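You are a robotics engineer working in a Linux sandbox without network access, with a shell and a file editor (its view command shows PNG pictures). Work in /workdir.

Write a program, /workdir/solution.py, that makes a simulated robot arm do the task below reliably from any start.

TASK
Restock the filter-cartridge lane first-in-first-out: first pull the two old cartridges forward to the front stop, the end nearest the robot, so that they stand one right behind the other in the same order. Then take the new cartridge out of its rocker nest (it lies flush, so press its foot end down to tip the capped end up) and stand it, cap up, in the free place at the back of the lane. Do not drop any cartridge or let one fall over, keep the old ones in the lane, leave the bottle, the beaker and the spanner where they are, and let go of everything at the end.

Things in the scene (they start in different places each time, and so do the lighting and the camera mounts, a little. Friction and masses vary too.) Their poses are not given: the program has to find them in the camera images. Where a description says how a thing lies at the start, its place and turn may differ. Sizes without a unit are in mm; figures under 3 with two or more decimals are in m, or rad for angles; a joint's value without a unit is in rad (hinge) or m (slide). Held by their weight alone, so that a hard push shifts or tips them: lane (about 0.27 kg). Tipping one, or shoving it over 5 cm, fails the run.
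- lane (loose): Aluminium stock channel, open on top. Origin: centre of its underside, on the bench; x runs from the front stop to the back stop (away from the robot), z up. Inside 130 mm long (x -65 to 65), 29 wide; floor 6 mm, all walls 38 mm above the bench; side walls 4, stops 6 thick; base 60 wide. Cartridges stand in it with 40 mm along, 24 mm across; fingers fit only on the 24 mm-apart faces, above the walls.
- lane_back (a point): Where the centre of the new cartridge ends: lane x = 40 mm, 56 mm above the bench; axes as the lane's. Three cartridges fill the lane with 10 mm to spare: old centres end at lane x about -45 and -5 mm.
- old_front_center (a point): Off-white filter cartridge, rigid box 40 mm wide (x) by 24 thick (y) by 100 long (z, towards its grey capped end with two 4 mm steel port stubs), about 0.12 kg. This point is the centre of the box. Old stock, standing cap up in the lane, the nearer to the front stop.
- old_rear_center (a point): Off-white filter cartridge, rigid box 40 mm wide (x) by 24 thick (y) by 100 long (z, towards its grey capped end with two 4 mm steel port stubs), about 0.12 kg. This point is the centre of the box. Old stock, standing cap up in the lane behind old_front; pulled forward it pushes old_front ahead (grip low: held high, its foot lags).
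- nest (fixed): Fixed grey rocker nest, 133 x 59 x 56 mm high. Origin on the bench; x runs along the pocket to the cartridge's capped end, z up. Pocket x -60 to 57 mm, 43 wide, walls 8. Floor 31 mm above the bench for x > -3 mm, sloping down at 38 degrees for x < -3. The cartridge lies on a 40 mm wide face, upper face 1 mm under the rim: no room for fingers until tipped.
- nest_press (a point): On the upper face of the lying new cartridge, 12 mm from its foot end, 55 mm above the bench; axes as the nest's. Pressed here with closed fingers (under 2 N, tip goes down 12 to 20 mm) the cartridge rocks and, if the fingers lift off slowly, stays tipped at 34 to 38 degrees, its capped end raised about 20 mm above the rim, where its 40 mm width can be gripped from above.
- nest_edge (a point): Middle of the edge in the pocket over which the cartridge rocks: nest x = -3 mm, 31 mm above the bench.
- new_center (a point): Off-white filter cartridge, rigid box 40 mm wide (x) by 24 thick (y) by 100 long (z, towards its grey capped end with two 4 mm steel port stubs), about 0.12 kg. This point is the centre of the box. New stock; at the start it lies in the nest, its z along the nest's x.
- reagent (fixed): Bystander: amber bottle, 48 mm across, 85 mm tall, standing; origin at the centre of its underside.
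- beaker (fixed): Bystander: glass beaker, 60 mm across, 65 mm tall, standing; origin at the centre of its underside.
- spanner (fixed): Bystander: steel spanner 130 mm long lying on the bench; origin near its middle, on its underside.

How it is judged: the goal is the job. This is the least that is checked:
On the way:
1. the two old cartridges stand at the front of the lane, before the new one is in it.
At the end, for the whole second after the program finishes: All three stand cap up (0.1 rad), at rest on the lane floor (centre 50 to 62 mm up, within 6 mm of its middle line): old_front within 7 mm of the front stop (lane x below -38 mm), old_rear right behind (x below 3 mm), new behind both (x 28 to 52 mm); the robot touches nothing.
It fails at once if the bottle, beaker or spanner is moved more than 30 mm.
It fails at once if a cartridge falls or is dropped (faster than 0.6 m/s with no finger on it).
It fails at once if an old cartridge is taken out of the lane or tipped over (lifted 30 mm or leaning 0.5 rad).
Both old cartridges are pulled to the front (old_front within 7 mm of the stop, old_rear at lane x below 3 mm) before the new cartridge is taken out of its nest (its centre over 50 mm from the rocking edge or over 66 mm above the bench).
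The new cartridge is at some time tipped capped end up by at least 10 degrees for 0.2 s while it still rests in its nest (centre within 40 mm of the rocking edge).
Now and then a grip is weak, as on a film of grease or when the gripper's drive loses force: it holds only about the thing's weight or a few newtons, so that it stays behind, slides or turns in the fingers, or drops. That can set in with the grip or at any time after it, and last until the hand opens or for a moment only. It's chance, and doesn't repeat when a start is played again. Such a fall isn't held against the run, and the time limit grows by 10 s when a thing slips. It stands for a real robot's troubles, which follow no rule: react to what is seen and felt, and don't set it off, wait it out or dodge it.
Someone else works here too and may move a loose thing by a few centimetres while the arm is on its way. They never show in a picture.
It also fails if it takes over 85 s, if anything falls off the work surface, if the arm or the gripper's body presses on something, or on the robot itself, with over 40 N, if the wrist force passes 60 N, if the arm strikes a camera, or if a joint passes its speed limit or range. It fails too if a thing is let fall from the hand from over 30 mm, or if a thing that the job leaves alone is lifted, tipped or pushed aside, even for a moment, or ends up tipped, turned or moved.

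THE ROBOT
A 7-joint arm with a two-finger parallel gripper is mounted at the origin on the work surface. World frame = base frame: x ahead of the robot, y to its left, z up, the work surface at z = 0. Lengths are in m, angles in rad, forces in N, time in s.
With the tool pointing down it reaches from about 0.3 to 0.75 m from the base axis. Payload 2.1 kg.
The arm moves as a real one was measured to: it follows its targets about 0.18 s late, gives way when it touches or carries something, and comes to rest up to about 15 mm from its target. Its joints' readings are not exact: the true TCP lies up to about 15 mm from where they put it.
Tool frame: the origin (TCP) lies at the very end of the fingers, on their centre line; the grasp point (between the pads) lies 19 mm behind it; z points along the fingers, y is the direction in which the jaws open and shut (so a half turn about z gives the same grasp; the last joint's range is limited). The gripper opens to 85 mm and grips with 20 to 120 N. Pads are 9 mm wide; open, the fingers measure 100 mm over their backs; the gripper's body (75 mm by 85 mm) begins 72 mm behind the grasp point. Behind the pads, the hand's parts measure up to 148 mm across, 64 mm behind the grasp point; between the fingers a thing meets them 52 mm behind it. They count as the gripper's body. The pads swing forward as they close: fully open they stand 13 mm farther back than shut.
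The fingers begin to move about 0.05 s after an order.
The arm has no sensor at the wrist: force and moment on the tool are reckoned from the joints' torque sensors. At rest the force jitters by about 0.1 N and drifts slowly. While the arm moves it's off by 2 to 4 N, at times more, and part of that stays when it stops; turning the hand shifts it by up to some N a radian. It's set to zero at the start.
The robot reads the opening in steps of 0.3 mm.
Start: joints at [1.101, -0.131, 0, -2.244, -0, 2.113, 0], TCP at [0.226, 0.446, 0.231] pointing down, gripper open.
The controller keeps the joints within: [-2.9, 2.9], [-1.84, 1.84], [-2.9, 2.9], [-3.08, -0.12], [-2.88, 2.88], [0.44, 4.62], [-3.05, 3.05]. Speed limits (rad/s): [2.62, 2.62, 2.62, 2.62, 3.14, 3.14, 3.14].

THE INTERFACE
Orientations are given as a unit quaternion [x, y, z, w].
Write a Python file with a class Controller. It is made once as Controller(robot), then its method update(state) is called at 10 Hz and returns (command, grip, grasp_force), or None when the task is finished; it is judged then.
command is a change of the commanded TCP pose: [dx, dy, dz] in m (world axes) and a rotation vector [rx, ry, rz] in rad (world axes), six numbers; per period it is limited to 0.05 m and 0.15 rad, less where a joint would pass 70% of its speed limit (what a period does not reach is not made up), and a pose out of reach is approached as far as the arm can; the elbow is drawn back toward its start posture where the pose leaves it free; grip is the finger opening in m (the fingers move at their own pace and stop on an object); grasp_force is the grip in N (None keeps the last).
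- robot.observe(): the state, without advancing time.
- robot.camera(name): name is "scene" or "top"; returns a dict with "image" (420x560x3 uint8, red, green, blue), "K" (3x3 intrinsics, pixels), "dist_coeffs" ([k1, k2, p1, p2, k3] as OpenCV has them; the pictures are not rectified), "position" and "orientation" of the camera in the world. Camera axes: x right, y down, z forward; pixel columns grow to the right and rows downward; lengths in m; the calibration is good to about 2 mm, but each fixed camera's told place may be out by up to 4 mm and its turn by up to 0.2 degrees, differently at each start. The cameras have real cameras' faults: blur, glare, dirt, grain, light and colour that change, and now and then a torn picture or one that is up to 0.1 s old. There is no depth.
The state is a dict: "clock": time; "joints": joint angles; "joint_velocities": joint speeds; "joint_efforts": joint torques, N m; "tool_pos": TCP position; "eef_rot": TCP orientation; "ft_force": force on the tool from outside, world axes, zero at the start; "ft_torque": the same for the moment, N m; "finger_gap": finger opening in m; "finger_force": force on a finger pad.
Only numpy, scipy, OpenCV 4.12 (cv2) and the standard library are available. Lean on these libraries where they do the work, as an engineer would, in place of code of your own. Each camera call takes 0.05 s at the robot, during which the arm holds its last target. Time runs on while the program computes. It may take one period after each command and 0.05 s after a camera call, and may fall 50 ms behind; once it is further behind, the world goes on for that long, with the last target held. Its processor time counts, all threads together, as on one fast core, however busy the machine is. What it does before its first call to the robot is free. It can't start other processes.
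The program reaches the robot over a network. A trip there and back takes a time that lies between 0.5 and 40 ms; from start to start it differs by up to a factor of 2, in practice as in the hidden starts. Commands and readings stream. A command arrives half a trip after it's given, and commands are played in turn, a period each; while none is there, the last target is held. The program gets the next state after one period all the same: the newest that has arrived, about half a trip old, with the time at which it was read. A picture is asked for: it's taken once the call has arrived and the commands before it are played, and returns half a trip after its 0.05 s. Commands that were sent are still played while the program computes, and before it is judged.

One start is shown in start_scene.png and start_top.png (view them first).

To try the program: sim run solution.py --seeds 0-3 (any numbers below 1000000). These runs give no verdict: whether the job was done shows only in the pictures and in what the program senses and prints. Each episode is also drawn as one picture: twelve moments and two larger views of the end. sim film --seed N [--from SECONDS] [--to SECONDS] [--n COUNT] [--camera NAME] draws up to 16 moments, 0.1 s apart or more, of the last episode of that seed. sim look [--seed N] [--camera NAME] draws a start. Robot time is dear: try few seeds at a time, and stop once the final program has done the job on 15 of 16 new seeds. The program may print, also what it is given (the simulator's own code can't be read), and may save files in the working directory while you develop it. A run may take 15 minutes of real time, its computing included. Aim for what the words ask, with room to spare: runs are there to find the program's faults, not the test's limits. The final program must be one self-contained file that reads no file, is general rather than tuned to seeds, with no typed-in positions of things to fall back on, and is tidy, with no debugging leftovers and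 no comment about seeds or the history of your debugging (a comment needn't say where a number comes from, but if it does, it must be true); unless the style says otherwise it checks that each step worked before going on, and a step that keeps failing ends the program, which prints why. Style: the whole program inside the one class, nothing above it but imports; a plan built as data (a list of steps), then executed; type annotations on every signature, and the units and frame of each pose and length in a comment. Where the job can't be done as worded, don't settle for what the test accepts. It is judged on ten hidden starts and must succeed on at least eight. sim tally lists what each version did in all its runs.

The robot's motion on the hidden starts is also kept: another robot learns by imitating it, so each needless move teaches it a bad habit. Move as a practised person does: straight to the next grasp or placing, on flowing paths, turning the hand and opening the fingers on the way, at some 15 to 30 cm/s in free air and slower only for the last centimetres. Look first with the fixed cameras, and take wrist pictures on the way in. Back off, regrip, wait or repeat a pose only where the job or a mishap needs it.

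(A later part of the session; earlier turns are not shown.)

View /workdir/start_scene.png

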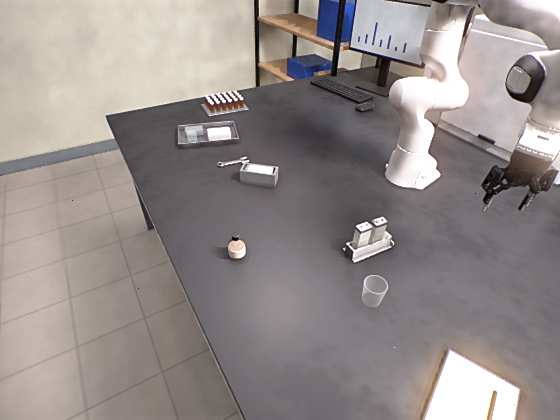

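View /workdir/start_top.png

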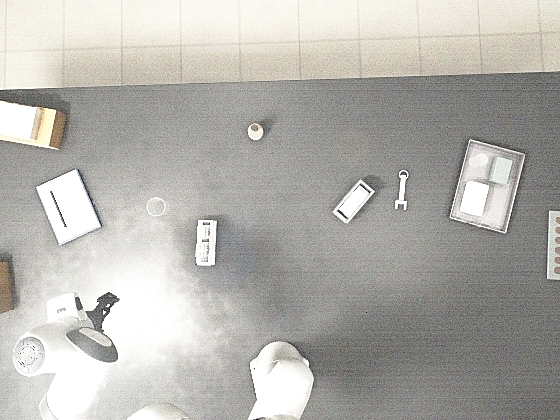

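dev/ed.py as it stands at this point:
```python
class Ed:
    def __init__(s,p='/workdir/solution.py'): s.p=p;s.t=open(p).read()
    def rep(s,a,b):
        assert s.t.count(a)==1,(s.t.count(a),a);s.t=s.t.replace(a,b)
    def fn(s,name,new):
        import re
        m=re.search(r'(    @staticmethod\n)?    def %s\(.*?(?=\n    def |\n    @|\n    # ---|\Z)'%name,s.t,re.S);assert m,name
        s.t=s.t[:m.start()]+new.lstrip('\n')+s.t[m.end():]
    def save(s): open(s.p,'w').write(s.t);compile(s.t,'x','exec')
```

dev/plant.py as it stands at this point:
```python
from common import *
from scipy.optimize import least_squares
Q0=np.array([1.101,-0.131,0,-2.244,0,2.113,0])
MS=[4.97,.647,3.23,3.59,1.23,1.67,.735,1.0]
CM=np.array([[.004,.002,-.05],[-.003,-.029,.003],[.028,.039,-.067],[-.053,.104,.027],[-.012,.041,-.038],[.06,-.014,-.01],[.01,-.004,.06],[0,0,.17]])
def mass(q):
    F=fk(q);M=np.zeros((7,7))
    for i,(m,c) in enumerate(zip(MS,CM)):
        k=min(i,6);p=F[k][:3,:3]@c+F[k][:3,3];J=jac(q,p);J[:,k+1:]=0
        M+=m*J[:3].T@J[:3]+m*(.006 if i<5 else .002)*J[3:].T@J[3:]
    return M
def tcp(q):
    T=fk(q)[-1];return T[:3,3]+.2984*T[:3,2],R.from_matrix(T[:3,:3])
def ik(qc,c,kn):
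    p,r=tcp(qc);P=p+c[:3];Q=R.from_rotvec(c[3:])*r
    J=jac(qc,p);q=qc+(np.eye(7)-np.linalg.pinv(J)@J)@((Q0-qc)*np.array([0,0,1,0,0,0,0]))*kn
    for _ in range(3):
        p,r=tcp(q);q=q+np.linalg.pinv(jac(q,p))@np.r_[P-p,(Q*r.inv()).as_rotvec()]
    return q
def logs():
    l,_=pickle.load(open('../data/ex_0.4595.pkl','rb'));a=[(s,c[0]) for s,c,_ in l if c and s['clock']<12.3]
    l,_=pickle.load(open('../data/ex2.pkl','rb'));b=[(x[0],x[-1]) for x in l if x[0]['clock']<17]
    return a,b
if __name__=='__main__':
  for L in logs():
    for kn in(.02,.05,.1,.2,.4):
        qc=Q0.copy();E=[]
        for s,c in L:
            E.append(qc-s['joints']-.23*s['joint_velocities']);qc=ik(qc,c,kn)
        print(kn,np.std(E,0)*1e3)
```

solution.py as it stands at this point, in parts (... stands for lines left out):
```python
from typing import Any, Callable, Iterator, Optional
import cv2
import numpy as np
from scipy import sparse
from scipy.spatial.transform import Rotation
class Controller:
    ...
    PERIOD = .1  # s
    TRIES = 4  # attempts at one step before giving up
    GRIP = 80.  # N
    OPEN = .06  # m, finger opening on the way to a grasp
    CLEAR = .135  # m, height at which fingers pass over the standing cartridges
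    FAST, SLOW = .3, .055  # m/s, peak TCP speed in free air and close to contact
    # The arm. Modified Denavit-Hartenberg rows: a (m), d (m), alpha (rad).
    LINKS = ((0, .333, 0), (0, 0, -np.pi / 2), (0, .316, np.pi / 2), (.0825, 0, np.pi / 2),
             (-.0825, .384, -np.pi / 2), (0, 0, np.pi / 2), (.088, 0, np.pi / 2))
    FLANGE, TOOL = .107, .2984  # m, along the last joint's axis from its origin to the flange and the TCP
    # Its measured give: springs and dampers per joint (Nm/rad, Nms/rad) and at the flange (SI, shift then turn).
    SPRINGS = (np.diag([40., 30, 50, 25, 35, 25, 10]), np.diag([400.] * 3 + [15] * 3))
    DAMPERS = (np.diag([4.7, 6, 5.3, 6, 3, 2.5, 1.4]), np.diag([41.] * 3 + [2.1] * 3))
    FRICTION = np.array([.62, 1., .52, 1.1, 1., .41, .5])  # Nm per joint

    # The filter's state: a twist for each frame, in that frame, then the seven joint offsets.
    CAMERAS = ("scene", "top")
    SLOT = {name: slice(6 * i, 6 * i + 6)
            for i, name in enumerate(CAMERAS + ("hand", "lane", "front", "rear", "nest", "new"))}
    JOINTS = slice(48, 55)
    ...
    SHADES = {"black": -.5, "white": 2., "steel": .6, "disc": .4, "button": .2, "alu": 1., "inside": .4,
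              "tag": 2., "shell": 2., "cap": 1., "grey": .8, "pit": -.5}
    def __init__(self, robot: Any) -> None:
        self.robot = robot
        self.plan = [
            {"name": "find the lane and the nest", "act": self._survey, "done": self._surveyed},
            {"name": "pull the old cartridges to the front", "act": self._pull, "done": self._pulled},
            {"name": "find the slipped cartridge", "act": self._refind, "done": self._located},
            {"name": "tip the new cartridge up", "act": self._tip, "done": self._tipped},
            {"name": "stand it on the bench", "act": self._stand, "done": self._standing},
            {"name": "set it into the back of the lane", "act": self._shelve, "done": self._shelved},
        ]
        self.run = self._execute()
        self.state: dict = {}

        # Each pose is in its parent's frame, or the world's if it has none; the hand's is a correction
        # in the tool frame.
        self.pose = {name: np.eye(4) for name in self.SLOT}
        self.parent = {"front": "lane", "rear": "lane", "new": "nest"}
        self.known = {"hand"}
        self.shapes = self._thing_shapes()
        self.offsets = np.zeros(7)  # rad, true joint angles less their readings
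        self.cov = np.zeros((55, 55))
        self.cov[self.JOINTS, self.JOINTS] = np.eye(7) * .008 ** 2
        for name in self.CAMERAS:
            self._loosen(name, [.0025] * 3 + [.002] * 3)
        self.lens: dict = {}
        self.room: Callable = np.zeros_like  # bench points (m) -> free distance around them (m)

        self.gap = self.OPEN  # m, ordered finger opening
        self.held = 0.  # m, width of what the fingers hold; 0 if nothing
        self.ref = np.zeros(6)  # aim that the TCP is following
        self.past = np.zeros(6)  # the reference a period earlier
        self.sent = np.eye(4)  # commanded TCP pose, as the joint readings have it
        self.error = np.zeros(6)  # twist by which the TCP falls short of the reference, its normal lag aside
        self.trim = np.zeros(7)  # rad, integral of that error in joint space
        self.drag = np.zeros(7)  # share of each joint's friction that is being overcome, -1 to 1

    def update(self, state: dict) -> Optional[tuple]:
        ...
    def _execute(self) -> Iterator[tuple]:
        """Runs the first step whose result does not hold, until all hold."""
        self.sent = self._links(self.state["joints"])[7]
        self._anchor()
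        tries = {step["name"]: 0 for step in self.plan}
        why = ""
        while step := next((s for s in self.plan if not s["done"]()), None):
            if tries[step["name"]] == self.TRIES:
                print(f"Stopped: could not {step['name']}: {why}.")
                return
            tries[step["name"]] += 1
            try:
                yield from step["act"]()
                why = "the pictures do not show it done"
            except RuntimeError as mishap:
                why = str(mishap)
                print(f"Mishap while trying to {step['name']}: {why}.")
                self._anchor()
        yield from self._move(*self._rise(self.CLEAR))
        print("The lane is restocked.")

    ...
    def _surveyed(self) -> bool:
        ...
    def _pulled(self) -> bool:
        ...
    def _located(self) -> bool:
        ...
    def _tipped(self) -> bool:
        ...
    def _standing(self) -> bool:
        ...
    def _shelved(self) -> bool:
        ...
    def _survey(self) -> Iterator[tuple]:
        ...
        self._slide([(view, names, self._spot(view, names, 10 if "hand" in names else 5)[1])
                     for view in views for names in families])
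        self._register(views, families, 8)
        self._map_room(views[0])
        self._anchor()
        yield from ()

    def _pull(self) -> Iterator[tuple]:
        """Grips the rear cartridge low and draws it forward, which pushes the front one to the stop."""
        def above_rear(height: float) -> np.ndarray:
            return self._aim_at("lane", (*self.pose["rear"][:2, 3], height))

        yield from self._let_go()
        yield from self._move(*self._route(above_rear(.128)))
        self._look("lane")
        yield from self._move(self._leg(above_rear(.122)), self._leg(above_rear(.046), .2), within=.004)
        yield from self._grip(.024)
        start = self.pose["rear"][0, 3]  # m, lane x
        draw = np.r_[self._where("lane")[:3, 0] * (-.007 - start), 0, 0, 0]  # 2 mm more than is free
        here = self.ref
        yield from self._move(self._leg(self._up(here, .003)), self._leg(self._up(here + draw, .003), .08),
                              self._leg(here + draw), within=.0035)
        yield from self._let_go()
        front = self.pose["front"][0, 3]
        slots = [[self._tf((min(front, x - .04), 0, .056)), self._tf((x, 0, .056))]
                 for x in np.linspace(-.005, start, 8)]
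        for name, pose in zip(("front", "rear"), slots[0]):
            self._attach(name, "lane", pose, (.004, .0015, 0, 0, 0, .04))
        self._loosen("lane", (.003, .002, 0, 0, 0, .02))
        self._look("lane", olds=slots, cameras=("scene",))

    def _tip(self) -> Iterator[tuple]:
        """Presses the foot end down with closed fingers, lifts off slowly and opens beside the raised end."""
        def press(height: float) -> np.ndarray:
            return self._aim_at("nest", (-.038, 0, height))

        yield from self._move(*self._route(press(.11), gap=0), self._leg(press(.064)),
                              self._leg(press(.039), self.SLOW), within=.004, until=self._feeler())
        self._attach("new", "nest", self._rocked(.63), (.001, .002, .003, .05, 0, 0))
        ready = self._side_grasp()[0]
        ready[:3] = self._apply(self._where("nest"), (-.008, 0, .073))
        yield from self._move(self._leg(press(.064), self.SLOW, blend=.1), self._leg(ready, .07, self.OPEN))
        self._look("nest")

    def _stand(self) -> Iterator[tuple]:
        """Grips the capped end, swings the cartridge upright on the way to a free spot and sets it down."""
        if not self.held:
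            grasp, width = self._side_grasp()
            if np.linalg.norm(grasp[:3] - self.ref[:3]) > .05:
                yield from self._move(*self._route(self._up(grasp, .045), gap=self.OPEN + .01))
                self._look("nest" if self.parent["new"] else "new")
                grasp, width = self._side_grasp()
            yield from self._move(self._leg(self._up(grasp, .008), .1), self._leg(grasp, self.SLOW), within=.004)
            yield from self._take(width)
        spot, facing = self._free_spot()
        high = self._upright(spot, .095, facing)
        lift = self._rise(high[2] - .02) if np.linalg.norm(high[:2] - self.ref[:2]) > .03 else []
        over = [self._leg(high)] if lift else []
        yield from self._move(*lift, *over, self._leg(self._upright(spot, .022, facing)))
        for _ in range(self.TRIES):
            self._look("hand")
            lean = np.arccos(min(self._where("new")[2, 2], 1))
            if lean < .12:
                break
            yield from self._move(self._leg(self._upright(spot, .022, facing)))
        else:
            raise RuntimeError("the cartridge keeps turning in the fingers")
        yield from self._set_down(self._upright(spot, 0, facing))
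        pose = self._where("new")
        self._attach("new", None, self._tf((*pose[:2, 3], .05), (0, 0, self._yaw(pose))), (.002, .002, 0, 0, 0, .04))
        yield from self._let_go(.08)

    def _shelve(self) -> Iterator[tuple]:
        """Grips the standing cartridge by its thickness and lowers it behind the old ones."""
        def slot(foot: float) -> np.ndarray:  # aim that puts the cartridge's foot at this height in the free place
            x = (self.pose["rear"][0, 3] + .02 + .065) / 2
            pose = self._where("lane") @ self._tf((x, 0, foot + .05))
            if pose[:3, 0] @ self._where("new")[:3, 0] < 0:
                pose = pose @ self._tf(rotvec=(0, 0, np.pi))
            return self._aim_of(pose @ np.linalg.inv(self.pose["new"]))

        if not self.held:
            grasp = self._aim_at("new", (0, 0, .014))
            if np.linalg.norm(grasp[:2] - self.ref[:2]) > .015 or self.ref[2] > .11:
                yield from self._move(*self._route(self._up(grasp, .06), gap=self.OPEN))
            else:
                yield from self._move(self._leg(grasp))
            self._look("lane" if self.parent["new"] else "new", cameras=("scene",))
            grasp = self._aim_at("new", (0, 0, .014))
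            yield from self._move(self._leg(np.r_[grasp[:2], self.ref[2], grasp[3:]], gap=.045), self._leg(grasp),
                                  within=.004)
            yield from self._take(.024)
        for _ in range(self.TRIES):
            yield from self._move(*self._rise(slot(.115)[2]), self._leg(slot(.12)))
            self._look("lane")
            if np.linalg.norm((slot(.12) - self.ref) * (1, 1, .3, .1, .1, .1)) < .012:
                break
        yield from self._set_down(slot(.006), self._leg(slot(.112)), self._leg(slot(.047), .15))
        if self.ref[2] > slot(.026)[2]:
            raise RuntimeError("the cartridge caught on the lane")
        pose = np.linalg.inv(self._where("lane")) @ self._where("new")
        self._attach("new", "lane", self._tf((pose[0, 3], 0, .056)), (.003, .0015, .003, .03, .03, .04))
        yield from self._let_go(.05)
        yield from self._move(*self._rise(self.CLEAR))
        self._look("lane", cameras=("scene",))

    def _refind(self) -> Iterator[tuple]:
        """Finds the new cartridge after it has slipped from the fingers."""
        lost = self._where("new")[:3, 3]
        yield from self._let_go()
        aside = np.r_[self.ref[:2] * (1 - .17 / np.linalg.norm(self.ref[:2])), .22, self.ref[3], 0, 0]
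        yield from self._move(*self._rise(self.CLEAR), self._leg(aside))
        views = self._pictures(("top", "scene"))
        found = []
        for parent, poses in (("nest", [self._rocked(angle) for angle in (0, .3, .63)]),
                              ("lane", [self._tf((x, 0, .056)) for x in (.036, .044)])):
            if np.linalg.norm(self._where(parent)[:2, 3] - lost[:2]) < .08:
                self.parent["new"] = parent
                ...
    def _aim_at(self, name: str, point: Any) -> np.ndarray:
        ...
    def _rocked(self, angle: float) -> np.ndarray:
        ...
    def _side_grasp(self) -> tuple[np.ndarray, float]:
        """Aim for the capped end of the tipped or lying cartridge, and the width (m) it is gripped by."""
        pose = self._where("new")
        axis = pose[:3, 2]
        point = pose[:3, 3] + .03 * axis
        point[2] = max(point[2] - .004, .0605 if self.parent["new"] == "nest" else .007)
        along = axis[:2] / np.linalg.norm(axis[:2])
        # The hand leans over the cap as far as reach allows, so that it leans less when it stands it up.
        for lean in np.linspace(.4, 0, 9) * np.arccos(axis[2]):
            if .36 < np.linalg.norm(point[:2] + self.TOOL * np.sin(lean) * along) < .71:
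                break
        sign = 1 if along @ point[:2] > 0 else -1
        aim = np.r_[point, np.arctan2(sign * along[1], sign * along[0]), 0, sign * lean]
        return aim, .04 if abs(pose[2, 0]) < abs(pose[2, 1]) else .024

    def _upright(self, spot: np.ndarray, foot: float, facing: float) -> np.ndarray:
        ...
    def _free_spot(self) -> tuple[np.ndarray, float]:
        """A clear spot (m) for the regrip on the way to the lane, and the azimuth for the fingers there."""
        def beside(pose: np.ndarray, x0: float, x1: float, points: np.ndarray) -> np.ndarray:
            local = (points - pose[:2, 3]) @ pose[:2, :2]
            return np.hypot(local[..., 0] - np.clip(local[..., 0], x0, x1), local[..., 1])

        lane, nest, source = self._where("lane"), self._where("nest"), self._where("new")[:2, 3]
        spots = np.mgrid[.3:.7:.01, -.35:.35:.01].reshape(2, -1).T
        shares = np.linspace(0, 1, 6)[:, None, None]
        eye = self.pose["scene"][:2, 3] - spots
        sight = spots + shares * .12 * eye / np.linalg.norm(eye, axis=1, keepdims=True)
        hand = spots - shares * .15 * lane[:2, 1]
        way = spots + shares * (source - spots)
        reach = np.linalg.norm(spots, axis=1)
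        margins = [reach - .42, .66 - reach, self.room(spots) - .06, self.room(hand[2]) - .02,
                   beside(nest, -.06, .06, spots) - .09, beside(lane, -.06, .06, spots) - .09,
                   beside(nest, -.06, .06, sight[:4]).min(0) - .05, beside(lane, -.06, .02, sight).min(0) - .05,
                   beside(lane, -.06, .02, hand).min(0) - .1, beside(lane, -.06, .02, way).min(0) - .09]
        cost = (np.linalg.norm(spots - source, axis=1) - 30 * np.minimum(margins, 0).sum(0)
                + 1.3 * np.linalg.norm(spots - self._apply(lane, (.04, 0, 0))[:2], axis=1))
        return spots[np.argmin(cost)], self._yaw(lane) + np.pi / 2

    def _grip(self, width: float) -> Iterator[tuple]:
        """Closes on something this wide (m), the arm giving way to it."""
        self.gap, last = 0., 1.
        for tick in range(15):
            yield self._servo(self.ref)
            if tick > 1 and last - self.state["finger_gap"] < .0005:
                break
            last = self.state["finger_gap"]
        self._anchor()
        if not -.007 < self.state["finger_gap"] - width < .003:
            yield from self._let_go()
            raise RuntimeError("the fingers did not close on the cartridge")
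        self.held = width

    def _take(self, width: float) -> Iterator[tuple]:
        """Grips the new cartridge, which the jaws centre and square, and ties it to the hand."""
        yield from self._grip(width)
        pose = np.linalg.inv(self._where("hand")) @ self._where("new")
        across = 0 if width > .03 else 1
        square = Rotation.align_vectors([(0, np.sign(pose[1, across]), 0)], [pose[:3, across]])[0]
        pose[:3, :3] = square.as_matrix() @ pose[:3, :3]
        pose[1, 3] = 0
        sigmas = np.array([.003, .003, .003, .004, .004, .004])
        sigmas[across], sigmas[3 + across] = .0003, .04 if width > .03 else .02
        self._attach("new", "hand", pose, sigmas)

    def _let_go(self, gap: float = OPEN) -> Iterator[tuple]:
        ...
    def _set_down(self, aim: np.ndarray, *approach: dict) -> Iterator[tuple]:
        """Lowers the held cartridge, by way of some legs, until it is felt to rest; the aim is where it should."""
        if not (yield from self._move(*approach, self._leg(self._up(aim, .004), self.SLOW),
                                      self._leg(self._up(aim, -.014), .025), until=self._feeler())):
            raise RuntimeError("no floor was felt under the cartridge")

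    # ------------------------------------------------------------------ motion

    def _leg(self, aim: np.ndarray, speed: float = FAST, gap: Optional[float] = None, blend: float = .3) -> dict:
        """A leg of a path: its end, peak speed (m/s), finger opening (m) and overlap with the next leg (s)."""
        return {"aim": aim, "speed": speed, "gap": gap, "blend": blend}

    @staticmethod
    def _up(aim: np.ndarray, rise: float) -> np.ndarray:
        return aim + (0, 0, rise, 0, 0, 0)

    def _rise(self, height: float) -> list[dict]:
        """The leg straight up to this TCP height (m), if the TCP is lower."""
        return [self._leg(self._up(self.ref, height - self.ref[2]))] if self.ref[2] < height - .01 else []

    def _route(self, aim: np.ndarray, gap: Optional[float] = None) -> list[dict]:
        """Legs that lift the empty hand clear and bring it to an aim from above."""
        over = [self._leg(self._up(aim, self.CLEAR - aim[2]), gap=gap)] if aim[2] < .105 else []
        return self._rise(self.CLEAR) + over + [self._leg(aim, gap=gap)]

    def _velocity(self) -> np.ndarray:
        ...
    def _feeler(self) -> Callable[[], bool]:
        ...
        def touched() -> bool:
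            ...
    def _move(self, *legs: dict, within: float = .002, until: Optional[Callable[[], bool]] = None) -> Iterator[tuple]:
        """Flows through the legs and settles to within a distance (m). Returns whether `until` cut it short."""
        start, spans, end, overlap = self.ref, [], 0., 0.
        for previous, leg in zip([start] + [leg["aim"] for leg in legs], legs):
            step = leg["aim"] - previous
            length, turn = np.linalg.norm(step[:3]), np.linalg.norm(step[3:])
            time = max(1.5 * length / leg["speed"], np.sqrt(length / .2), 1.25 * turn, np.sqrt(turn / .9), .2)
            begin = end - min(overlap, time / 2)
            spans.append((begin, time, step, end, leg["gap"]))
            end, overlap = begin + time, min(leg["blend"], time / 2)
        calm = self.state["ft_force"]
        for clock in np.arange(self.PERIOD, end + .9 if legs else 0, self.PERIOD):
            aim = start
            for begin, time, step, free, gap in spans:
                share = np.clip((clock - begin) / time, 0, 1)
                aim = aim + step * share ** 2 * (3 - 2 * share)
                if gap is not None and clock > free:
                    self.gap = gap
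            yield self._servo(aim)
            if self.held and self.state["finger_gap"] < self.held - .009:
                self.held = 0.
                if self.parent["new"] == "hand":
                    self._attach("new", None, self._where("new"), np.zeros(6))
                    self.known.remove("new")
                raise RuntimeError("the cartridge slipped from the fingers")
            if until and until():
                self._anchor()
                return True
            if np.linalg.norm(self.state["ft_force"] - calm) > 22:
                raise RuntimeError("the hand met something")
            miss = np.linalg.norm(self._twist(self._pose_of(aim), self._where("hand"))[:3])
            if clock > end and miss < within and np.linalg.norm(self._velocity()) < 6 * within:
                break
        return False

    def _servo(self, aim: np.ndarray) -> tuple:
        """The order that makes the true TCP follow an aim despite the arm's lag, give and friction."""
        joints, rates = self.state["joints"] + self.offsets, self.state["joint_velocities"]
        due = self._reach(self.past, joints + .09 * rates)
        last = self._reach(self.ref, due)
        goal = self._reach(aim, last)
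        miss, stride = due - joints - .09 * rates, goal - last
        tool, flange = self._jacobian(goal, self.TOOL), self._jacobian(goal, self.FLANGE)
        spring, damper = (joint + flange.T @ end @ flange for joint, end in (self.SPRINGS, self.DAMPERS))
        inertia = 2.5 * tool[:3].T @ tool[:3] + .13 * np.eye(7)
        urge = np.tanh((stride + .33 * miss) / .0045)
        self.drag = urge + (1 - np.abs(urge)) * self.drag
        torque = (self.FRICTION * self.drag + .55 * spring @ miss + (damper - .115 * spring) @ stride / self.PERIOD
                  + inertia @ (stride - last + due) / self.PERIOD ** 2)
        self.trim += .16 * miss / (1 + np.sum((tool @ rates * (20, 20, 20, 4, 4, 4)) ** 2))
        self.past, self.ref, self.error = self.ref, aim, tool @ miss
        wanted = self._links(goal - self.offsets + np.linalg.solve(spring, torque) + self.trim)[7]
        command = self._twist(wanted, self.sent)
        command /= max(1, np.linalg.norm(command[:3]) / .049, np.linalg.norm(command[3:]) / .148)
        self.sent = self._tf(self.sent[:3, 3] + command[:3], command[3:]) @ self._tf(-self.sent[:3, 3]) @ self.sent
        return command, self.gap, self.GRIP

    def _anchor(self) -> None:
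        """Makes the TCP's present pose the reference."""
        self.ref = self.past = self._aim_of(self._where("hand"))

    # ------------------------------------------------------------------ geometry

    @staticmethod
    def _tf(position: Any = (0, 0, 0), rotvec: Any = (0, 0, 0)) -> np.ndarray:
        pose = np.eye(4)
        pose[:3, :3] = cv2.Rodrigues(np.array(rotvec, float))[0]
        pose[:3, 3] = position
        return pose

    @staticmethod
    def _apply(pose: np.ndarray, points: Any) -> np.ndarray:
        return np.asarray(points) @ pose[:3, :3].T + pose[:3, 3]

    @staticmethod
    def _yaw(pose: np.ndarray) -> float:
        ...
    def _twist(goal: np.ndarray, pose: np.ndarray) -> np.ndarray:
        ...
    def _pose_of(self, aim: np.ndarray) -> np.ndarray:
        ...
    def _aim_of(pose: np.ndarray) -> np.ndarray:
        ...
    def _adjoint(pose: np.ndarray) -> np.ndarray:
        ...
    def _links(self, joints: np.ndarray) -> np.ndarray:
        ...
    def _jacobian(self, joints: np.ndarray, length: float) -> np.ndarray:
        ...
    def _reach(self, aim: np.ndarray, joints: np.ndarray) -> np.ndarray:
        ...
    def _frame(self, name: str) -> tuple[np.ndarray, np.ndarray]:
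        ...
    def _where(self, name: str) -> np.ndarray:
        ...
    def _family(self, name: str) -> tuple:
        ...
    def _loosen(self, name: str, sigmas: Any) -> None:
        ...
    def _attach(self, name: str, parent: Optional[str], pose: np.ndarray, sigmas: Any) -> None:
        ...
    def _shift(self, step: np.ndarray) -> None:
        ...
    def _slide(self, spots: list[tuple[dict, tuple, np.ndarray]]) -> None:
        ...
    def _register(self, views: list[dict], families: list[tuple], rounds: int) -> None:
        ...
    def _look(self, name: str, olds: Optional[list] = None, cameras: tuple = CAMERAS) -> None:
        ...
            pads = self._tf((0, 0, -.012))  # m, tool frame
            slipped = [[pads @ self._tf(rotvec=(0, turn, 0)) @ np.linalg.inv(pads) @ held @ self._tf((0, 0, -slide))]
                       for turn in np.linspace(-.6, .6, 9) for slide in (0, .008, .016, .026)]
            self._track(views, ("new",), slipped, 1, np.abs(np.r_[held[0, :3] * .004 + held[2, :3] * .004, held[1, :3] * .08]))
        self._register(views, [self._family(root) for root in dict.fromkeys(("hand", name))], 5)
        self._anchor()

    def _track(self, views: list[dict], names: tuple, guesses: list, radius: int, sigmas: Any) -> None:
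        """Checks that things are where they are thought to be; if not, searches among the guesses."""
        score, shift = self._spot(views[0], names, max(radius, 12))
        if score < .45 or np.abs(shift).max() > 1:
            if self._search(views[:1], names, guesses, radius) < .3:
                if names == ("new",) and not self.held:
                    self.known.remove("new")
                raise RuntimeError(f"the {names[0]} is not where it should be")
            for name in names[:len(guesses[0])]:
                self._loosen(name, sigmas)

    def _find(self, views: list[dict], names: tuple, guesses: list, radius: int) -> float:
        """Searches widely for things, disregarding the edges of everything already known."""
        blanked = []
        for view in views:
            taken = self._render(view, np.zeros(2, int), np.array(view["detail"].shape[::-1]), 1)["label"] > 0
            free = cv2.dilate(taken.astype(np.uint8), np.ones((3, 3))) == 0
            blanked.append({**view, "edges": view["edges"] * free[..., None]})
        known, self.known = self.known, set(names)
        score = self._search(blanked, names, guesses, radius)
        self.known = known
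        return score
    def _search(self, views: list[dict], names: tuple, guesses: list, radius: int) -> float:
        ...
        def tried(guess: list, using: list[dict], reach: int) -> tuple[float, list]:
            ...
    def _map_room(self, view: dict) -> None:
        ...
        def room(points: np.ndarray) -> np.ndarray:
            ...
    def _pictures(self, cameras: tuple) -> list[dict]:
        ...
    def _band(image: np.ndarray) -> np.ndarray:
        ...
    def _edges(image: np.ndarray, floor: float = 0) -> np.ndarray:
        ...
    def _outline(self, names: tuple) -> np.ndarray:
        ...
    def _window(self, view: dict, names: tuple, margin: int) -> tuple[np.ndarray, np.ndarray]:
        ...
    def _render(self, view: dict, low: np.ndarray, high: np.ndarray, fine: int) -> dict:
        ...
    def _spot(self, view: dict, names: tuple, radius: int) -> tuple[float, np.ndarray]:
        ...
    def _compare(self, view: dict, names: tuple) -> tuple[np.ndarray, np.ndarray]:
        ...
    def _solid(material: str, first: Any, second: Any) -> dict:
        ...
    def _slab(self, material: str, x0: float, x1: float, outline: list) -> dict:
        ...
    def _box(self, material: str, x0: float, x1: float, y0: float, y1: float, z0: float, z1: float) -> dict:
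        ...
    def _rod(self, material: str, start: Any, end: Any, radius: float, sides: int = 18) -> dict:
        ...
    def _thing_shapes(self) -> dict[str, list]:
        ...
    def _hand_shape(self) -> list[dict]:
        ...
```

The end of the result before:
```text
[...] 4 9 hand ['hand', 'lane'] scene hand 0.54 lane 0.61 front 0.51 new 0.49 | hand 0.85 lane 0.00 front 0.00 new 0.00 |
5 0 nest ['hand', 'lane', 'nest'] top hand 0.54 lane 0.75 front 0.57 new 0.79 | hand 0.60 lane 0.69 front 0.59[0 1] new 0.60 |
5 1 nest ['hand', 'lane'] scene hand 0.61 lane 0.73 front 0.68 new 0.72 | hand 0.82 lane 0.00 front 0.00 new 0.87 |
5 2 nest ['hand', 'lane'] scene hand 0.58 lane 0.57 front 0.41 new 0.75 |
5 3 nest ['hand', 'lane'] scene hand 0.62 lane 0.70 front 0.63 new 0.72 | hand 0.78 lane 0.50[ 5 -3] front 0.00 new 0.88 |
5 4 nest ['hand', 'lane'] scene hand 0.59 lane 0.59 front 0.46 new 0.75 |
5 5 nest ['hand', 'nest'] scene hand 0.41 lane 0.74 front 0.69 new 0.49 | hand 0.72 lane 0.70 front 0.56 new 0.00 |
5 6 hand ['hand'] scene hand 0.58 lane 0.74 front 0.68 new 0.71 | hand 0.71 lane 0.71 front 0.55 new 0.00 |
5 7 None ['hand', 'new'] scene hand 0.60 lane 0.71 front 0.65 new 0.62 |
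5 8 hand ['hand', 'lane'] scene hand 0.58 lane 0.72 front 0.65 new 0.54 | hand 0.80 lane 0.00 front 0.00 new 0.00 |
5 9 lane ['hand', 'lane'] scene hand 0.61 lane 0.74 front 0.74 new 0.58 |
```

```bash
cd /workdir/dev; python3 - <<'E'
from ed import Ed
e=Ed()
e.rep('''    FRICTION = np''','''    RATES = np.array([1.2] * 4 + [1.5] * 3)  # rad/s, joint speeds that paths are timed to
    FRICTION = np''')
e.rep('''        self.ref = np.zeros(6)  # aim that''','''        self.source: tuple = ("nest", np.eye(4))  # parent and pose of the new cartridge when last gripped
        self.ref = np.zeros(6)  # aim that''')
e.fn('_pull','''
    def _pull(self) -> Iterator[tuple]:
        """Grips the rear cartridge low and draws it forward, which pushes the front one to the stop."""
        def at_rear(height: float) -> np.ndarray:
            return self._aim_at("lane", (*self.pose["rear"][:2, 3], height))

        if np.linalg.norm(at_rear(.046)[:3] - self.ref[:3]) > .015:
            yield from self._hover(lambda: at_rear(.128), "lane")
            yield from self._move(self._leg(at_rear(.122)), self._leg(at_rear(.046), .2), within=.004)
        else:
            yield from self._move(self._leg(at_rear(.046), self.SLOW), within=.004)
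        yield from self._grip(.024)
        front, rear = self.pose["front"][0, 3], self.pose["rear"][0, 3]  # m, lane x
        end = self.ref + np.r_[self._where("lane")[:3, 0] * (-.007 - rear), 0, 0, 0]  # 2 mm more than is free
        try:
            yield from self._move(self._leg(self._up(self.ref, .003), blend=.1), self._leg(self._up(end, .003), .08),
                                  self._leg(end), within=.0035, until=lambda: self.state["finger_force"] < 12)
        except RuntimeError as mishap:
            print(f"The pull was cut short: {mishap}.")
            self._anchor()
        yield from self._let_go()
        stages = [[self._tf((min(front, x - .04), 0, .056)), self._tf((x, 0, .056))]
                  for x in np.linspace(-.005, rear, 10)]
        for name, pose in zip(("front", "rear"), stages[0]):
            self._attach(name, "lane", pose, (.004, .0015, 0, 0, 0, .04))
        self._loosen("lane", (.003, .002, 0, 0, 0, .02))
        self._look("lane", ("scene",), stages)
''')
e.fn('_stand','''
    def _stand(self) -> Iterator[tuple]:
        """Grips the capped end, swings the cartridge upright on the way to a free spot and sets it down."""
        if not self.held:
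            if np.linalg.norm(self._side_grasp()[0][:3] - self.ref[:3]) > .05:
                yield from self._hover(lambda: self._up(self._side_grasp()[0], .045), self.parent["new"] or "new")
            grasp, width = self._side_grasp()
            yield from self._move(self._leg(self._up(grasp, .01), .15, width + .02), self._leg(grasp, self.SLOW),
                                  within=.004)
            yield from self._take(width)
        spot, facing = self._free_spot()
        low, high = self._upright(spot, .022, facing), self._upright(spot, .095, facing)
        high[5] *= .4  # Most of the tilt comes after the turn, which keeps the wrist from straightening.
        legs = [*self._rise(high[2] - .015), self._leg(high, blend=.5), self._leg(low)]
        for _ in range(self.TRIES):
            yield from self._move(*legs)
            self._look("hand")
            if self._where("new")[2, 2] > np.cos(.12):
                break
            legs = [self._leg(self._upright(spot, .022, facing))]
        else:
            raise RuntimeError("the cartridge keeps turning in the fingers")
        yield from self._set_down(self._upright(spot, 0, facing))
        pose = self._where("new")
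        self._attach("new", None, self._tf((*pose[:2, 3], .05), (0, 0, self._yaw(pose))), (.002, .002, 0, 0, 0, .02))
        yield from self._let_go(.084)
''')
e.fn('_shelve','''
    def _shelve(self) -> Iterator[tuple]:
        """Grips the standing cartridge by its thickness and lowers it behind the old ones."""
        def grasp(rise: float = 0) -> np.ndarray:
            return self._aim_at("new", (0, 0, .008 + rise))

        def slot(foot: float) -> np.ndarray:  # puts the cartridge's foot at this height (m) in the free place
            pose = self._where("lane") @ self._tf(((self.pose["rear"][0, 3] + .085) / 2, 0, foot + .05))
            if pose[:3, 0] @ self._where("new")[:3, 0] < 0:
                pose = pose @ self._tf(rotvec=(0, 0, np.pi))
            return self._aim_of(pose @ np.linalg.inv(self.pose["new"]))

        if not self.held:
            if np.linalg.norm(grasp()[:3] - self.ref[:3]) < .035:  # The open fingers swing round the cartridge.
                yield from self._move(self._leg(np.r_[grasp(.008)[:3], self.ref[3], 0, 0], blend=.6),
                                      self._leg(grasp()), within=.003)
                self._look(self.parent["new"] or "new", ("scene",))
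            if np.linalg.norm(grasp()[:3] - self.ref[:3]) > .012:
                yield from self._hover(lambda: grasp(.068), self.parent["new"] or "new")
                yield from self._move(self._leg(grasp(.062)), self._leg(grasp(), .2), within=.004)
            elif np.linalg.norm((grasp() - self.ref) * (.5, 1, .3, .04, 0, 0)) > .0025:
                yield from self._move(self._leg(grasp()), within=.004)
            yield from self._take(.024)
        yield from self._hover(lambda: slot(.118), "lane")
        approach = [self._leg(slot(.112)), self._leg(slot(.047), .15)]
        for _ in range(self.TRIES):
            yield from self._set_down(slot(.006), *approach)
            if self.ref[2] < slot(.03)[2]:
                break
            yield from self._move(self._leg(self._up(self.ref, .012), .1))
            self._loosen("new", (.003, .001, .004, .03, .05, .1))
            self._look("lane")
            approach = [self._leg(slot(.045), self.SLOW, blend=0)]
        else:
            raise RuntimeError("the cartridge keeps catching on the lane")
        pose = np.linalg.inv(self._where("lane")) @ self._where("new")
        self._attach("new", "lane", self._tf((pose[0, 3], 0, .056)), (.003, .0015, .003, .03, .03, .04))
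        yield from self._let_go(.05)
        yield from self._move(*self._rise(self.CLEAR), within=.004)
        self._look("lane", ("scene",))
''')
e.rep('''        yield from self._let_go()
        aside = np.r_[self.ref[:2] * (1 - .17 / np.linalg.norm(self.ref[:2])), .22, self.ref[3], 0, 0]
        yield from self._move(*self._rise(self.CLEAR), self._leg(aside))
''','''        yield from self._let_go()
        yield from self._move(*self._rise(self.CLEAR) or [self._leg(self.ref)], within=.004)
        self._attach("new", *self.source, [.002] * 3 + [.03] * 3)
        self.known.add("new")
        if self._spot(self._pictures(("scene",))[0], ("new",), 1)[0] > .52:
            return
        self.known.remove("new")
        reach = np.linalg.norm(lost[:2])
        aside = np.r_[lost[:2] / reach * max(reach - .2, .3), .22, np.clip(self.ref[3], -1, 1), 0, 0]
        yield from self._move(self._leg(aside), within=.004)
''')
e.rep('''        for lean in np.linspace(.4, 0, 9) * np.arccos(axis[2]):
''','''        swing = np.arccos(axis[2])
        for lean in np.linspace(.4 * swing, max(swing - 1.1, 0), 9):
''')
e.rep('''        return spots[np.argmin(cost)], self._yaw(lane) + np.pi / 2
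''','''        x, y = spot = spots[np.argmin(cost)]
        return spot, np.arctan2(y, x) + np.pi / 2
''')
e.rep('''        hand = spots - shares * .15 * lane[:2, 1]
        way = spots + shares * (source - spots)
        reach = np.linalg.norm(spots, axis=1)
''','''        reach = np.linalg.norm(spots, axis=1)
        hand = spots + shares * .15 * spots[:, ::-1] * (1, -1) / reach[:, None]
        way, onward = (spots + shares * (end - spots) for end in (source, self._apply(lane, (.04, 0, 0))[:2]))
''')
e.rep('''reach - .42, .66 - reach, self.room(spots) - .06''','''reach - .43, .62 - reach, self.room(spots) - .07''')
e.rep('''beside(lane, -.06, .02, way).min(0) - .09]
        cost = (np.linalg.norm(spots - source, axis=1) - 30 * np.minimum(margins, 0).sum(0)
                + 1.3 * np.linalg.norm(spots - self._apply(lane, (.04, 0, 0))[:2], axis=1))
''','''beside(lane, -.06, .02, way).min(0) - .09,
                   beside(lane, -.06, -.01, onward).min(0) - .04]
        cost = (np.linalg.norm(spots - source, axis=1) + 1.3 * np.linalg.norm(spots - onward[-1], axis=1)
                - 30 * np.minimum(margins, 0).sum(0))
''')
e.fn('_grip','''
    def _grip(self, width: float) -> Iterator[tuple]:
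        """Closes on something this wide (m), and opens again unless it sits square between the pads."""
        self.gap, last = 0., 1.
        for tick in range(15):
            yield self._servo(self.ref)
            if tick > 1 and last - self.state["finger_gap"] < .0005:
                break
            last = self.state["finger_gap"]
        self._anchor()
        # Under the full grip the fingers flex, and read 2 to 4 mm less than the width.
        most = width - .001 if self.state["finger_force"] > .8 * self.GRIP else width + .002
        if not width - .007 < self.state["finger_gap"] < most:
            yield from self._let_go()
            raise RuntimeError("the fingers did not close squarely on the cartridge")
        self.held = width
''')
e.rep('''        yield from self._grip(width)
        pose = np''','''        self.source = (self.parent["new"], self.pose["new"])
        try:
            yield from self._grip(width)
        except RuntimeError:
            self.known.remove("new")
            raise
        pose = np''')
e.rep('''    def _route(self, aim''','''    def _hover(self, aim: Callable[[], np.ndarray], name: str) -> Iterator[tuple]:
        """Goes to an aim above a thing and looks; follows the thing if it turns out to have been moved."""
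        for _ in range(self.TRIES):
            goal = aim()
            if self.held:
                yield from self._move(*self._rise(goal[2] - .005), self._leg(goal))
            else:
                yield from self._move(*self._route(goal, self.OPEN))
            self._look(name)
            if np.linalg.norm((aim() - self.ref) * (1, 1, .2, .08, .08, .08)) < .013:
                return
        raise RuntimeError(f"the {name} does not stay in one place")

    def _route(self, aim''')
e.fn('_route','''
    def _route(self, aim: np.ndarray, gap: float) -> list[dict]:
        """Legs that bring the empty hand to an aim from above, with this finger opening (m)."""
        if self.ref[2] > aim[2] and np.linalg.norm(aim[:2] - self.ref[:2]) < .05:
            return [self._leg(aim, gap=gap)]
        over = [self._leg(self._up(aim, self.CLEAR - aim[2]), gap=gap)] if aim[2] < .105 else []
        return self._rise(self.CLEAR) + over + [self._leg(aim, gap=gap)]
''')
e.rep("self._route(press(.11), gap=0)","self._route(press(.11), 0)")
e.rep('''        start, spans, end, overlap = self.ref, [], 0., 0.
        for previous, leg in zip([start] + [leg["aim"] for leg in legs], legs):
            step = leg["aim"] - previous
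            length, turn = np.linalg.norm(step[:3]), np.linalg.norm(step[3:])
            time = max(1.5 * length / leg["speed"], np.sqrt(length / .2), 1.25 * turn, np.sqrt(turn / .9), .2)
''','''        start, spans, end, overlap = self.ref, [], 0., 0.
        joints = self._reach(start, self.state["joints"] + self.offsets)
        for previous, leg in zip([start] + [leg["aim"] for leg in legs], legs):
            step = leg["aim"] - previous
            length, turn = np.linalg.norm(step[:3]), np.linalg.norm(step[3:])
            time = max(1.5 * length / leg["speed"], np.sqrt(length / .2), 1.15 * turn, np.sqrt(turn / .9), .2)
            samples = int(np.ceil(2 * time))
            for share in np.arange(1, samples + 1) / samples:
                joints, before = self._reach(previous + step * self._ease(share), joints), joints
                time = max(time, np.max(np.abs(joints - before) / self.RATES) * samples)
''')
e.rep('''                share = np.clip((clock - begin) / time, 0, 1)
                aim = aim + step * share ** 2 * (3 - 2 * share)
''','''                aim = aim + step * self._ease((clock - begin) / time)
''')
e.rep('''    def _servo(self''','''    @staticmethod
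    def _ease(share: float) -> float:
        """Share of a leg's way that is covered in this share of its time."""
        share = min(max(share, 0), 1)
        return share ** 2 * (3 - 2 * share)

    def _servo(self''')
e.rep('''                print(f"Mishap while trying to {step['name']}: {why}.")
                self._anchor()
''','''                print(f"Mishap while trying to {step['name']}: {why}.")
''')
e.rep('''                raise RuntimeError("the hand met something")''','''                self._anchor()
                raise RuntimeError("the hand met something")''')
e.rep('''            print(f"The pull was cut short: {mishap}.")
            self._anchor()
''','''            print(f"The pull was cut short: {mishap}.")
''')
e.rep('''            raise RuntimeError("no floor was felt''','''            self._anchor()
            raise RuntimeError("no floor was felt''')
e.fn('_look','''
    def _look(self, name: str, cameras: tuple = CAMERAS, stages: Optional[list] = None) -> None:
        """Measures the hand, what it holds and the named thing. `stages`: poses the old cartridges may have."""
        for _ in range(3):  # A picture in which the hand is not where it should be is taken again.
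            views = self._pictures(cameras)
            spots = [self._spot(view, ("hand",), 5) for view in views]
            if all(score > .3 and np.abs(shift).max() <= 2 for score, shift in spots):
                break
        self._loosen("hand", [.0006] * 3 + [.0015] * 3)
        if any(np.abs(shift).max() > 1 for _, shift in spots):
            self._slide([(view, ("hand",), shift) for view, (_, shift) in zip(views, spots)])
        if stages:
            self._search(views, ("front", "rear"), stages, 0)
        elif name == "nest":
            self._search(views[:1], ("new",), [[self._rocked(angle)] for angle in (0, .3, .63)], 1)
        elif name != "hand":
            self._loosen(name, (.001, .001, 0, 0, 0, .005) if name == "lane" else [.001] * 3 + [.005] * 3)
            here = self.pose[name][:3, 3]
            turned = [[self._tf(here, (0, 0, yaw)) @ self._tf(-here) @ self.pose[name]]
                      for yaw in np.linspace(-.45, .45, 7)]
            level = np.abs(self.pose[name][2, :3])
            self._track(views[:1], self._family(name), turned, 24, np.r_[.005 * (1 - level), .08 * level])
        if self.parent["new"] == "hand":
            held, pads = self.pose["new"], self._tf((0, 0, -.012))  # tool frame
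            slipped = [[pads @ self._tf(rotvec=(0, turn, 0)) @ np.linalg.inv(pads) @ held @ self._tf((0, 0, -slide))]
                       for turn in np.linspace(-1, 1, 13) * (1 if name == "hand" else .4)
                       for slide in ((0, .007, .014) if name == "hand" else (0, .008, .016, .024, .032))]
            jaws = np.abs(held[1, :3])
            self._track(views if name == "hand" else views[:1], ("new",), slipped, 1,
                        np.r_[.004 * (1 - jaws), .08 * jaws])
        self._register(views, [self._family(root) for root in dict.fromkeys(("hand", name))], 5)
        self._anchor()
''')
e.fn('_track','''
    def _track(self, views: list[dict], names: tuple, guesses: list, radius: int, sigmas: Any) -> None:
        """Checks that a thing is where it is thought to be, and adopts a guess that matches clearly better."""
        score, shift = self._spot(views[0], names, max(radius, 12))
        if score > .5 and np.abs(shift).max() <= 1:
            return
        pose = self.pose[names[0]]
        stay = self._search(views, names, [[pose]], 1)
        best = self._search(views, names, guesses, radius)
        if best > 1.15 * stay + .03 and best > .3:
            self._loosen(names[0], sigmas)
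            return
        self.pose[names[0]] = pose
        if stay < .25 and not (names == ("new",) and self.held):
            self.known -= {"new"} & {names[0]}
            raise RuntimeError(f"the {names[0]} is not where it should be")
''')
e.save()
E
cat > off.py <<'E'
from plant import *
import sys;sys.path.insert(0,'/workdir')
from solution import Controller
from multiprocessing import Pool
KQ=np.array([40,30,50,25,35,25,10.]);DQ=np.array([4.7,6,5.3,6,3,2.5,1.4]);F0=np.array([.62,1.0,.52,1.1,1.0,.41,.5])
LO=np.array([-2.9,-1.84,-2.9,-3.08,-2.88,.44,-3.05]);HI=np.array([2.9,1.84,2.9,-.12,2.88,4.62,3.05]);VM=np.array([2.62]*4+[3.14]*3)*.07
def one(seed):
    rng=np.random.default_rng(seed);sg=rng.choice([-1,1]);yy=lambda s:rng.uniform(.06,.27)*s
    class C(Controller):
        def _survey(s):
            s.known|={'lane','nest','front','rear','new'};s.pose['scene']=s._tf((.99,.7,.75));s.room=lambda p:np.linalg.norm(p-(.73,.04),axis=1)-.03
            s.pose['lane']=s._tf((rng.uniform(.4,.66),yy(sg),0),(0,0,rng.uniform(-.3,.3)));s.pose['nest']=s._tf((rng.uniform(.42,.66),yy(-sg),0),(0,0,rng.uniform(-.7,.7)))
            s.pose['front']=s._tf((-.015,0,.056));s.pose['rear']=s._tf((.04,0,.056));s.pose['new']=s._rocked(0)
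            if len(sys.argv)>1:
                s.pose['front']=s._tf((-.045,0,.056));s.pose['rear']=s._tf((-.005,0,.056));s.parent['new']=None
                s.pose['new']=s._tf((rng.uniform(.42,.64),0,.012),(0,0,rng.uniform(0,6.3)))@s._tf(rotvec=(np.pi/2,0,0))
            yield from ()
        def _look(s,*a): s._anchor();s.wait=3
        def _free_spot(s): s.spot=super()._free_spot();return s.spot
    c=C(None);c.wait=0;q=Q0.copy();v=q*0;f=q*0;qc=q.copy();old=q.copy();F=F0*np.exp(rng.normal(0,.2,7));B=rng.normal(0,.15,7);gap=.085;t=0;dl=rng.uniform(.05,.09);h=.0125
    sat=0;Q=[];E=[];Fz=0;clear=1;swing=1
    while t<70:
        p,r=tcp(q);ff=0
        st=dict(clock=t,joints=q.copy(),joint_velocities=v+rng.normal(0,.003,7),tool_pos=p,eef_rot=r.as_quat(),ft_force=np.array([0,0,Fz])+rng.normal(0,.7,3),finger_gap=gap,finger_force=80)
        if c.wait: c.wait-=1;cmd=(np.zeros(6),c.gap,0)
        else: cmd=c.update(st)
        if cmd is None: break
        E.append(np.abs(c.error));prev=old;old=qc;n=ik(qc,cmd[0],.085);d=(n-qc).clip(-VM,VM);n2=(qc+d).clip(LO,HI);sat+=np.abs(n2-n).max();qc=n2
        w=0
        if 'new' in c.known:
            N=c._where('new');H=c._where('hand');rel=np.linalg.inv(N)@H
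            if np.linalg.norm(rel[:3,3])<.06 and p[2]>0 and abs(rel[0,3])<.015 and abs(rel[1,3])<.012 and rel[2,3]>-.01: w=.0365 if abs(rel[0,1])>.7 else .022
            if np.linalg.norm(c._where('rear')[:2,3]-p[:2])<.06 and p[2]<.1 and not c.held: w=.022
            if c.held: w=gap
            if c.parent['new'] is None and gap>.07 and N[2,2]>.9:
                P=c._apply(rel,[(x,y*gap/2,-z) for x in(-.0045,.0045) for y in(-1,1) for z in np.linspace(.01,.07,7)]);swing=min(swing,np.linalg.norm(np.maximum(np.abs(P)-(.02,.012,.054),0),axis=1).min())
            c.shapes['hand']=c._hand_shape() if hasattr(c,'spot') and c.parent['new']!='lane' and (c.held>.03 or not c.held) else []
            if c.shapes['hand']:
                P=c._apply(np.linalg.inv(c._where('lane')),c._outline(('hand','new')));clear=min(clear,np.linalg.norm(np.maximum(np.abs(P-(-.025,0,.055))-(.04,.012,.055),0),axis=1).min())
        gap+=np.clip(max(cmd[1],w)-gap,-.015,.015)
        T=fk(q)[-1];Jf=jac(q,T[:3,3]+.107*T[:3,2]);J=jac(q,p);K=np.diag(KQ)+Jf.T@np.diag([400]*3+[15]*3)@Jf;D=np.diag(DQ)+Jf.T@np.diag([41]*3+[2.1]*3)@Jf
        Mi=np.linalg.inv(mass(q)+np.eye(7)*.16+h*D);dg=1/np.diag(Mi);q0=q.copy()
        foot=1
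        if c.held and c.parent['new']=='hand' and c._where('new')[2,2]>.9:
            c.state=st;N=c._where('new');foot=N[2,3]-.05-(.006 if np.linalg.norm(N[:2,3]-c.pose['lane'][:2,3])<.06 else 0)
        for j in range(8):
            ph=((j+1)*h-dl)/.1;x=old+(old-prev)*ph if ph<0 else old+(qc-old)*ph
            pen=-(foot+J[2]@(q-q0));Fz=max(0,8000*pen-150*J[2]@v) if pen>0 else 0
            vf=v+h*Mi@(K@(x-q)+B-D@v+J[2]*Fz)
            for _ in range(3): f=np.clip(f-.6*(vf+h*Mi@f)*dg/h,-F,F)
            v=vf+h*Mi@f;q=q+h*v
        Q.append(q);t+=.1
    Q=np.array(Q);E=np.array(E)
    return '%d t %.1f sat %.2f emax %.0f %.0f q4 %.2f..%.2f q6 %.2f q7 %.2f..%.2f clear %.0f swing %.0f lane %s nest %s spot %s'%(seed,t,sat,E[:,:3].max()*1e3,E[:,3:].max()*1e3,Q[:,3].min(),Q[:,3].max(),Q[:,5].max(),Q[:,6].min(),Q[:,6].max(),clear*1e3,swing*1e3,c.pose['lane'][:2,3].round(2),c.pose['nest'][:2,3].round(2),c.spot[0] if hasattr(c,'spot') else None)
for s in Pool(4).map(one,range(32)):print(s)
E
export OMP_NUM_THREADS=1 OPENBLAS_NUM_THREADS=1; python3 off.py | grep -v restocked
```

```text
0 t 26.6 sat 0.00 emax 13 32 q4 -2.24..-1.16 q6 2.50 q7 -2.21..0.25 clear 68 swing 17 lane [0.66 0.27] nest [ 0.58 -0.2 ] spot [0.61 0.11]
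1 t 27.2 sat 0.00 emax 11 41 q4 -2.53..-1.50 q6 2.54 q7 -2.50..0.85 clear 87 swing 17 lane [ 0.54 -0.12] nest [0.65 0.17] spot [0.5  0.13]
2 t 24.3 sat 0.00 emax 12 22 q4 -2.63..-1.97 q6 2.68 q7 -2.28..0.60 clear 31 swing 18 lane [0.52 0.21] nest [ 0.45 -0.1 ] spot [0.53 0.1 ]
3 t 26.4 sat 0.00 emax 11 32 q4 -2.29..-1.50 q6 2.51 q7 -2.29..0.68 clear 37 swing 16 lane [0.52 0.22] nest [ 0.59 -0.14] spot [0.57 0.11]
4 t 25.2 sat 0.00 emax 12 27 q4 -2.50..-1.85 q6 2.64 q7 -2.22..0.53 clear 30 swing 17 lane [0.53 0.26] nest [ 0.47 -0.17] spot [0.56 0.16]
5 t 26.4 sat 0.00 emax 11 23 q4 -2.64..-1.98 q6 2.67 q7 -2.33..0.36 clear 27 swing 18 lane [0.46 0.25] nest [ 0.42 -0.21] spot [0.48 0.15]
6 t 25.4 sat 0.00 emax 13 28 q4 -2.68..-1.81 q6 2.63 q7 -2.30..0.00 clear 126 swing 18 lane [ 0.44 -0.15] nest [0.5  0.15] spot [0.53 0.05]
7 t 26.0 sat 0.00 emax 12 23 q4 -2.33..-1.54 q6 2.56 q7 -2.22..0.36 clear 32 swing 17 lane [0.52 0.25] nest [ 0.54 -0.16] spot [0.56 0.15]
8 t 25.2 sat 0.00 emax 13 25 q4 -2.38..-1.57 q6 2.57 q7 -2.27..0.19 clear 31 swing 15 lane [0.5  0.14] nest [ 0.53 -0.19] spot [0.54 0.04]
9 t 27.4 sat 0.00 emax 12 23 q4 -2.65..-1.77 q6 2.68 q7 -2.41..0.18 clear 140 swing 17 lane [ 0.58 -0.18] nest [0.44 0.14] spot [0.44 0.03]
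10 t 25.0 sat 0.00 emax 13 28 q4 -2.39..-1.50 q6 2.58 q7 -2.32..0.47 clear 32 swing 16 lane [0.47 0.19] nest [ 0.58 -0.09] spot [0.53 0.09]
11 t 27.7 sat 0.00 emax 12 24 q4 -2.68..-2.02 q6 2.66 q7 -2.38..0.74 clear 149 swing 17 lane [ 0.46 -0.23] nest [0.45 0.16] spot [0.47 0.03]
12 t 25.9 sat 0.00 emax 10 25 q4 -2.43..-1.72 q6 2.61 q7 -2.20..0.44 clear 30 swing 17 lane [0.57 0.24] nest [ 0.47 -0.23] spot [0.58 0.14]
13 t 25.8 sat 0.00 emax 11 25 q4 -2.30..-1.48 q6 2.53 q7 -2.17..0.27 clear 85 swing 18 lane [0.65 0.08] nest [ 0.55 -0.21] spot [ 0.61 -0.08]
14 t 28.1 sat 0.00 emax 12 22 q4 -2.72..-1.88 q6 2.65 q7 -2.40..0.24 clear 146 swing 16 lane [ 0.44 -0.24] nest [0.43 0.25] spot [0.45 0.01]
15 t 24.1 sat 0.00 emax 12 33 q4 -2.34..-1.52 q6 2.56 q7 -2.36..0.50 clear 35 swing 16 lane [0.49 0.18] nest [ 0.61 -0.11] spot [0.55 0.08]
16 t 25.1 sat 0.00 emax 11 36 q4 -2.29..-1.51 q6 2.46 q7 -2.24..0.54 clear 35 swing 18 lane [0.58 0.18] nest [ 0.6 -0.2] spot [0.61 0.07]
17 t 25.1 sat 0.00 emax 15 26 q4 -2.52..-1.62 q6 2.62 q7 -2.34..0.08 clear 29 swing 15 lane [0.45 0.14] nest [ 0.5  -0.27] spot [0.49 0.04]
18 t 23.4 sat 0.00 emax 11 39 q4 -2.34..-1.71 q6 2.56 q7 -2.25..0.27 clear 32 swing 18 lane [0.5  0.18] nest [ 0.55 -0.14] spot [0.55 0.08]
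19 t 26.1 sat 0.00 emax 11 29 q4 -2.26..-1.52 q6 2.51 q7 -2.29..0.54 clear 29 swing 18 lane [0.52 0.26] nest [ 0.58 -0.17] spot [0.56 0.16]
20 t 24.4 sat 0.00 emax 11 22 q4 -2.69..-2.05 q6 2.69 q7 -2.30..0.02 clear 30 swing 17 lane [0.52 0.12] nest [ 0.44 -0.09] spot [0.53 0.02]
21 t 29.7 sat 0.00 emax 12 22 q4 -2.50..-1.67 q6 2.61 q7 -2.29..1.00 clear 147 swing 16 lane [ 0.6  -0.19] nest [0.47 0.22] spot [0.54 0.07]
22 t 26.2 sat 0.00 emax 12 25 q4 -2.26..-1.46 q6 2.54 q7 -2.18..0.07 clear 62 swing 17 lane [0.62 0.17] nest [ 0.56 -0.18] spot [0.61 0.02]
23 t 26.9 sat 0.00 emax 11 28 q4 -2.55..-1.53 q6 2.45 q7 -2.38..-0.00 clear 83 swing 16 lane [ 0.56 -0.22] nest [0.65 0.19] spot [0.61 0.03]
24 t 26.8 sat 0.00 emax 13 46 q4 -2.70..-1.52 q6 2.64 q7 -2.46..0.64 clear 59 swing 15 lane [ 0.42 -0.16] nest [0.64 0.19] spot [ 0.55 -0.03]
25 t 24.0 sat 0.00 emax 12 23 q4 -2.42..-1.81 q6 2.61 q7 -2.19..0.24 clear 93 swing 17 lane [0.56 0.08] nest [ 0.52 -0.1 ] spot [ 0.59 -0.17]
26 t 25.3 sat 0.00 emax 11 29 q4 -2.51..-1.82 q6 2.64 q7 -2.18..0.10 clear 30 swing 18 lane [0.58 0.11] nest [ 0.48 -0.16] spot [0.61 0.01]
27 t 27.4 sat 0.00 emax 11 24 q4 -2.73..-2.12 q6 2.69 q7 -2.41..0.61 clear 147 swing 17 lane [ 0.43 -0.25] nest [0.42 0.15] spot [0.44 0.01]
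28 t 24.4 sat 0.00 emax 12 31 q4 -2.35..-1.49 q6 2.55 q7 -2.44..0.00 clear 32 swing 16 lane [0.52 0.12] nest [ 0.66 -0.25] spot [0.58 0.03]
29 t 24.6 sat 0.00 emax 12 35 q4 -2.50..-1.85 q6 2.64 q7 -2.23..0.47 clear 32 swing 18 lane [0.56 0.19] nest [ 0.48 -0.14] spot [0.57 0.08]
30 t 28.6 sat 0.00 emax 13 23 q4 -2.51..-1.36 q6 2.64 q7 -2.34..0.40 clear 135 swing 16 lane [ 0.63 -0.26] nest [0.5 0.1] spot [ 0.5  -0.03]
31 t 24.1 sat 0.00 emax 12 36 q4 -2.36..-1.52 q6 2.52 q7 -2.30..0.03 clear 32 swing 18 lane [0.55 0.09] nest [ 0.59 -0.24] spot [ 0.59 -0.01]
```

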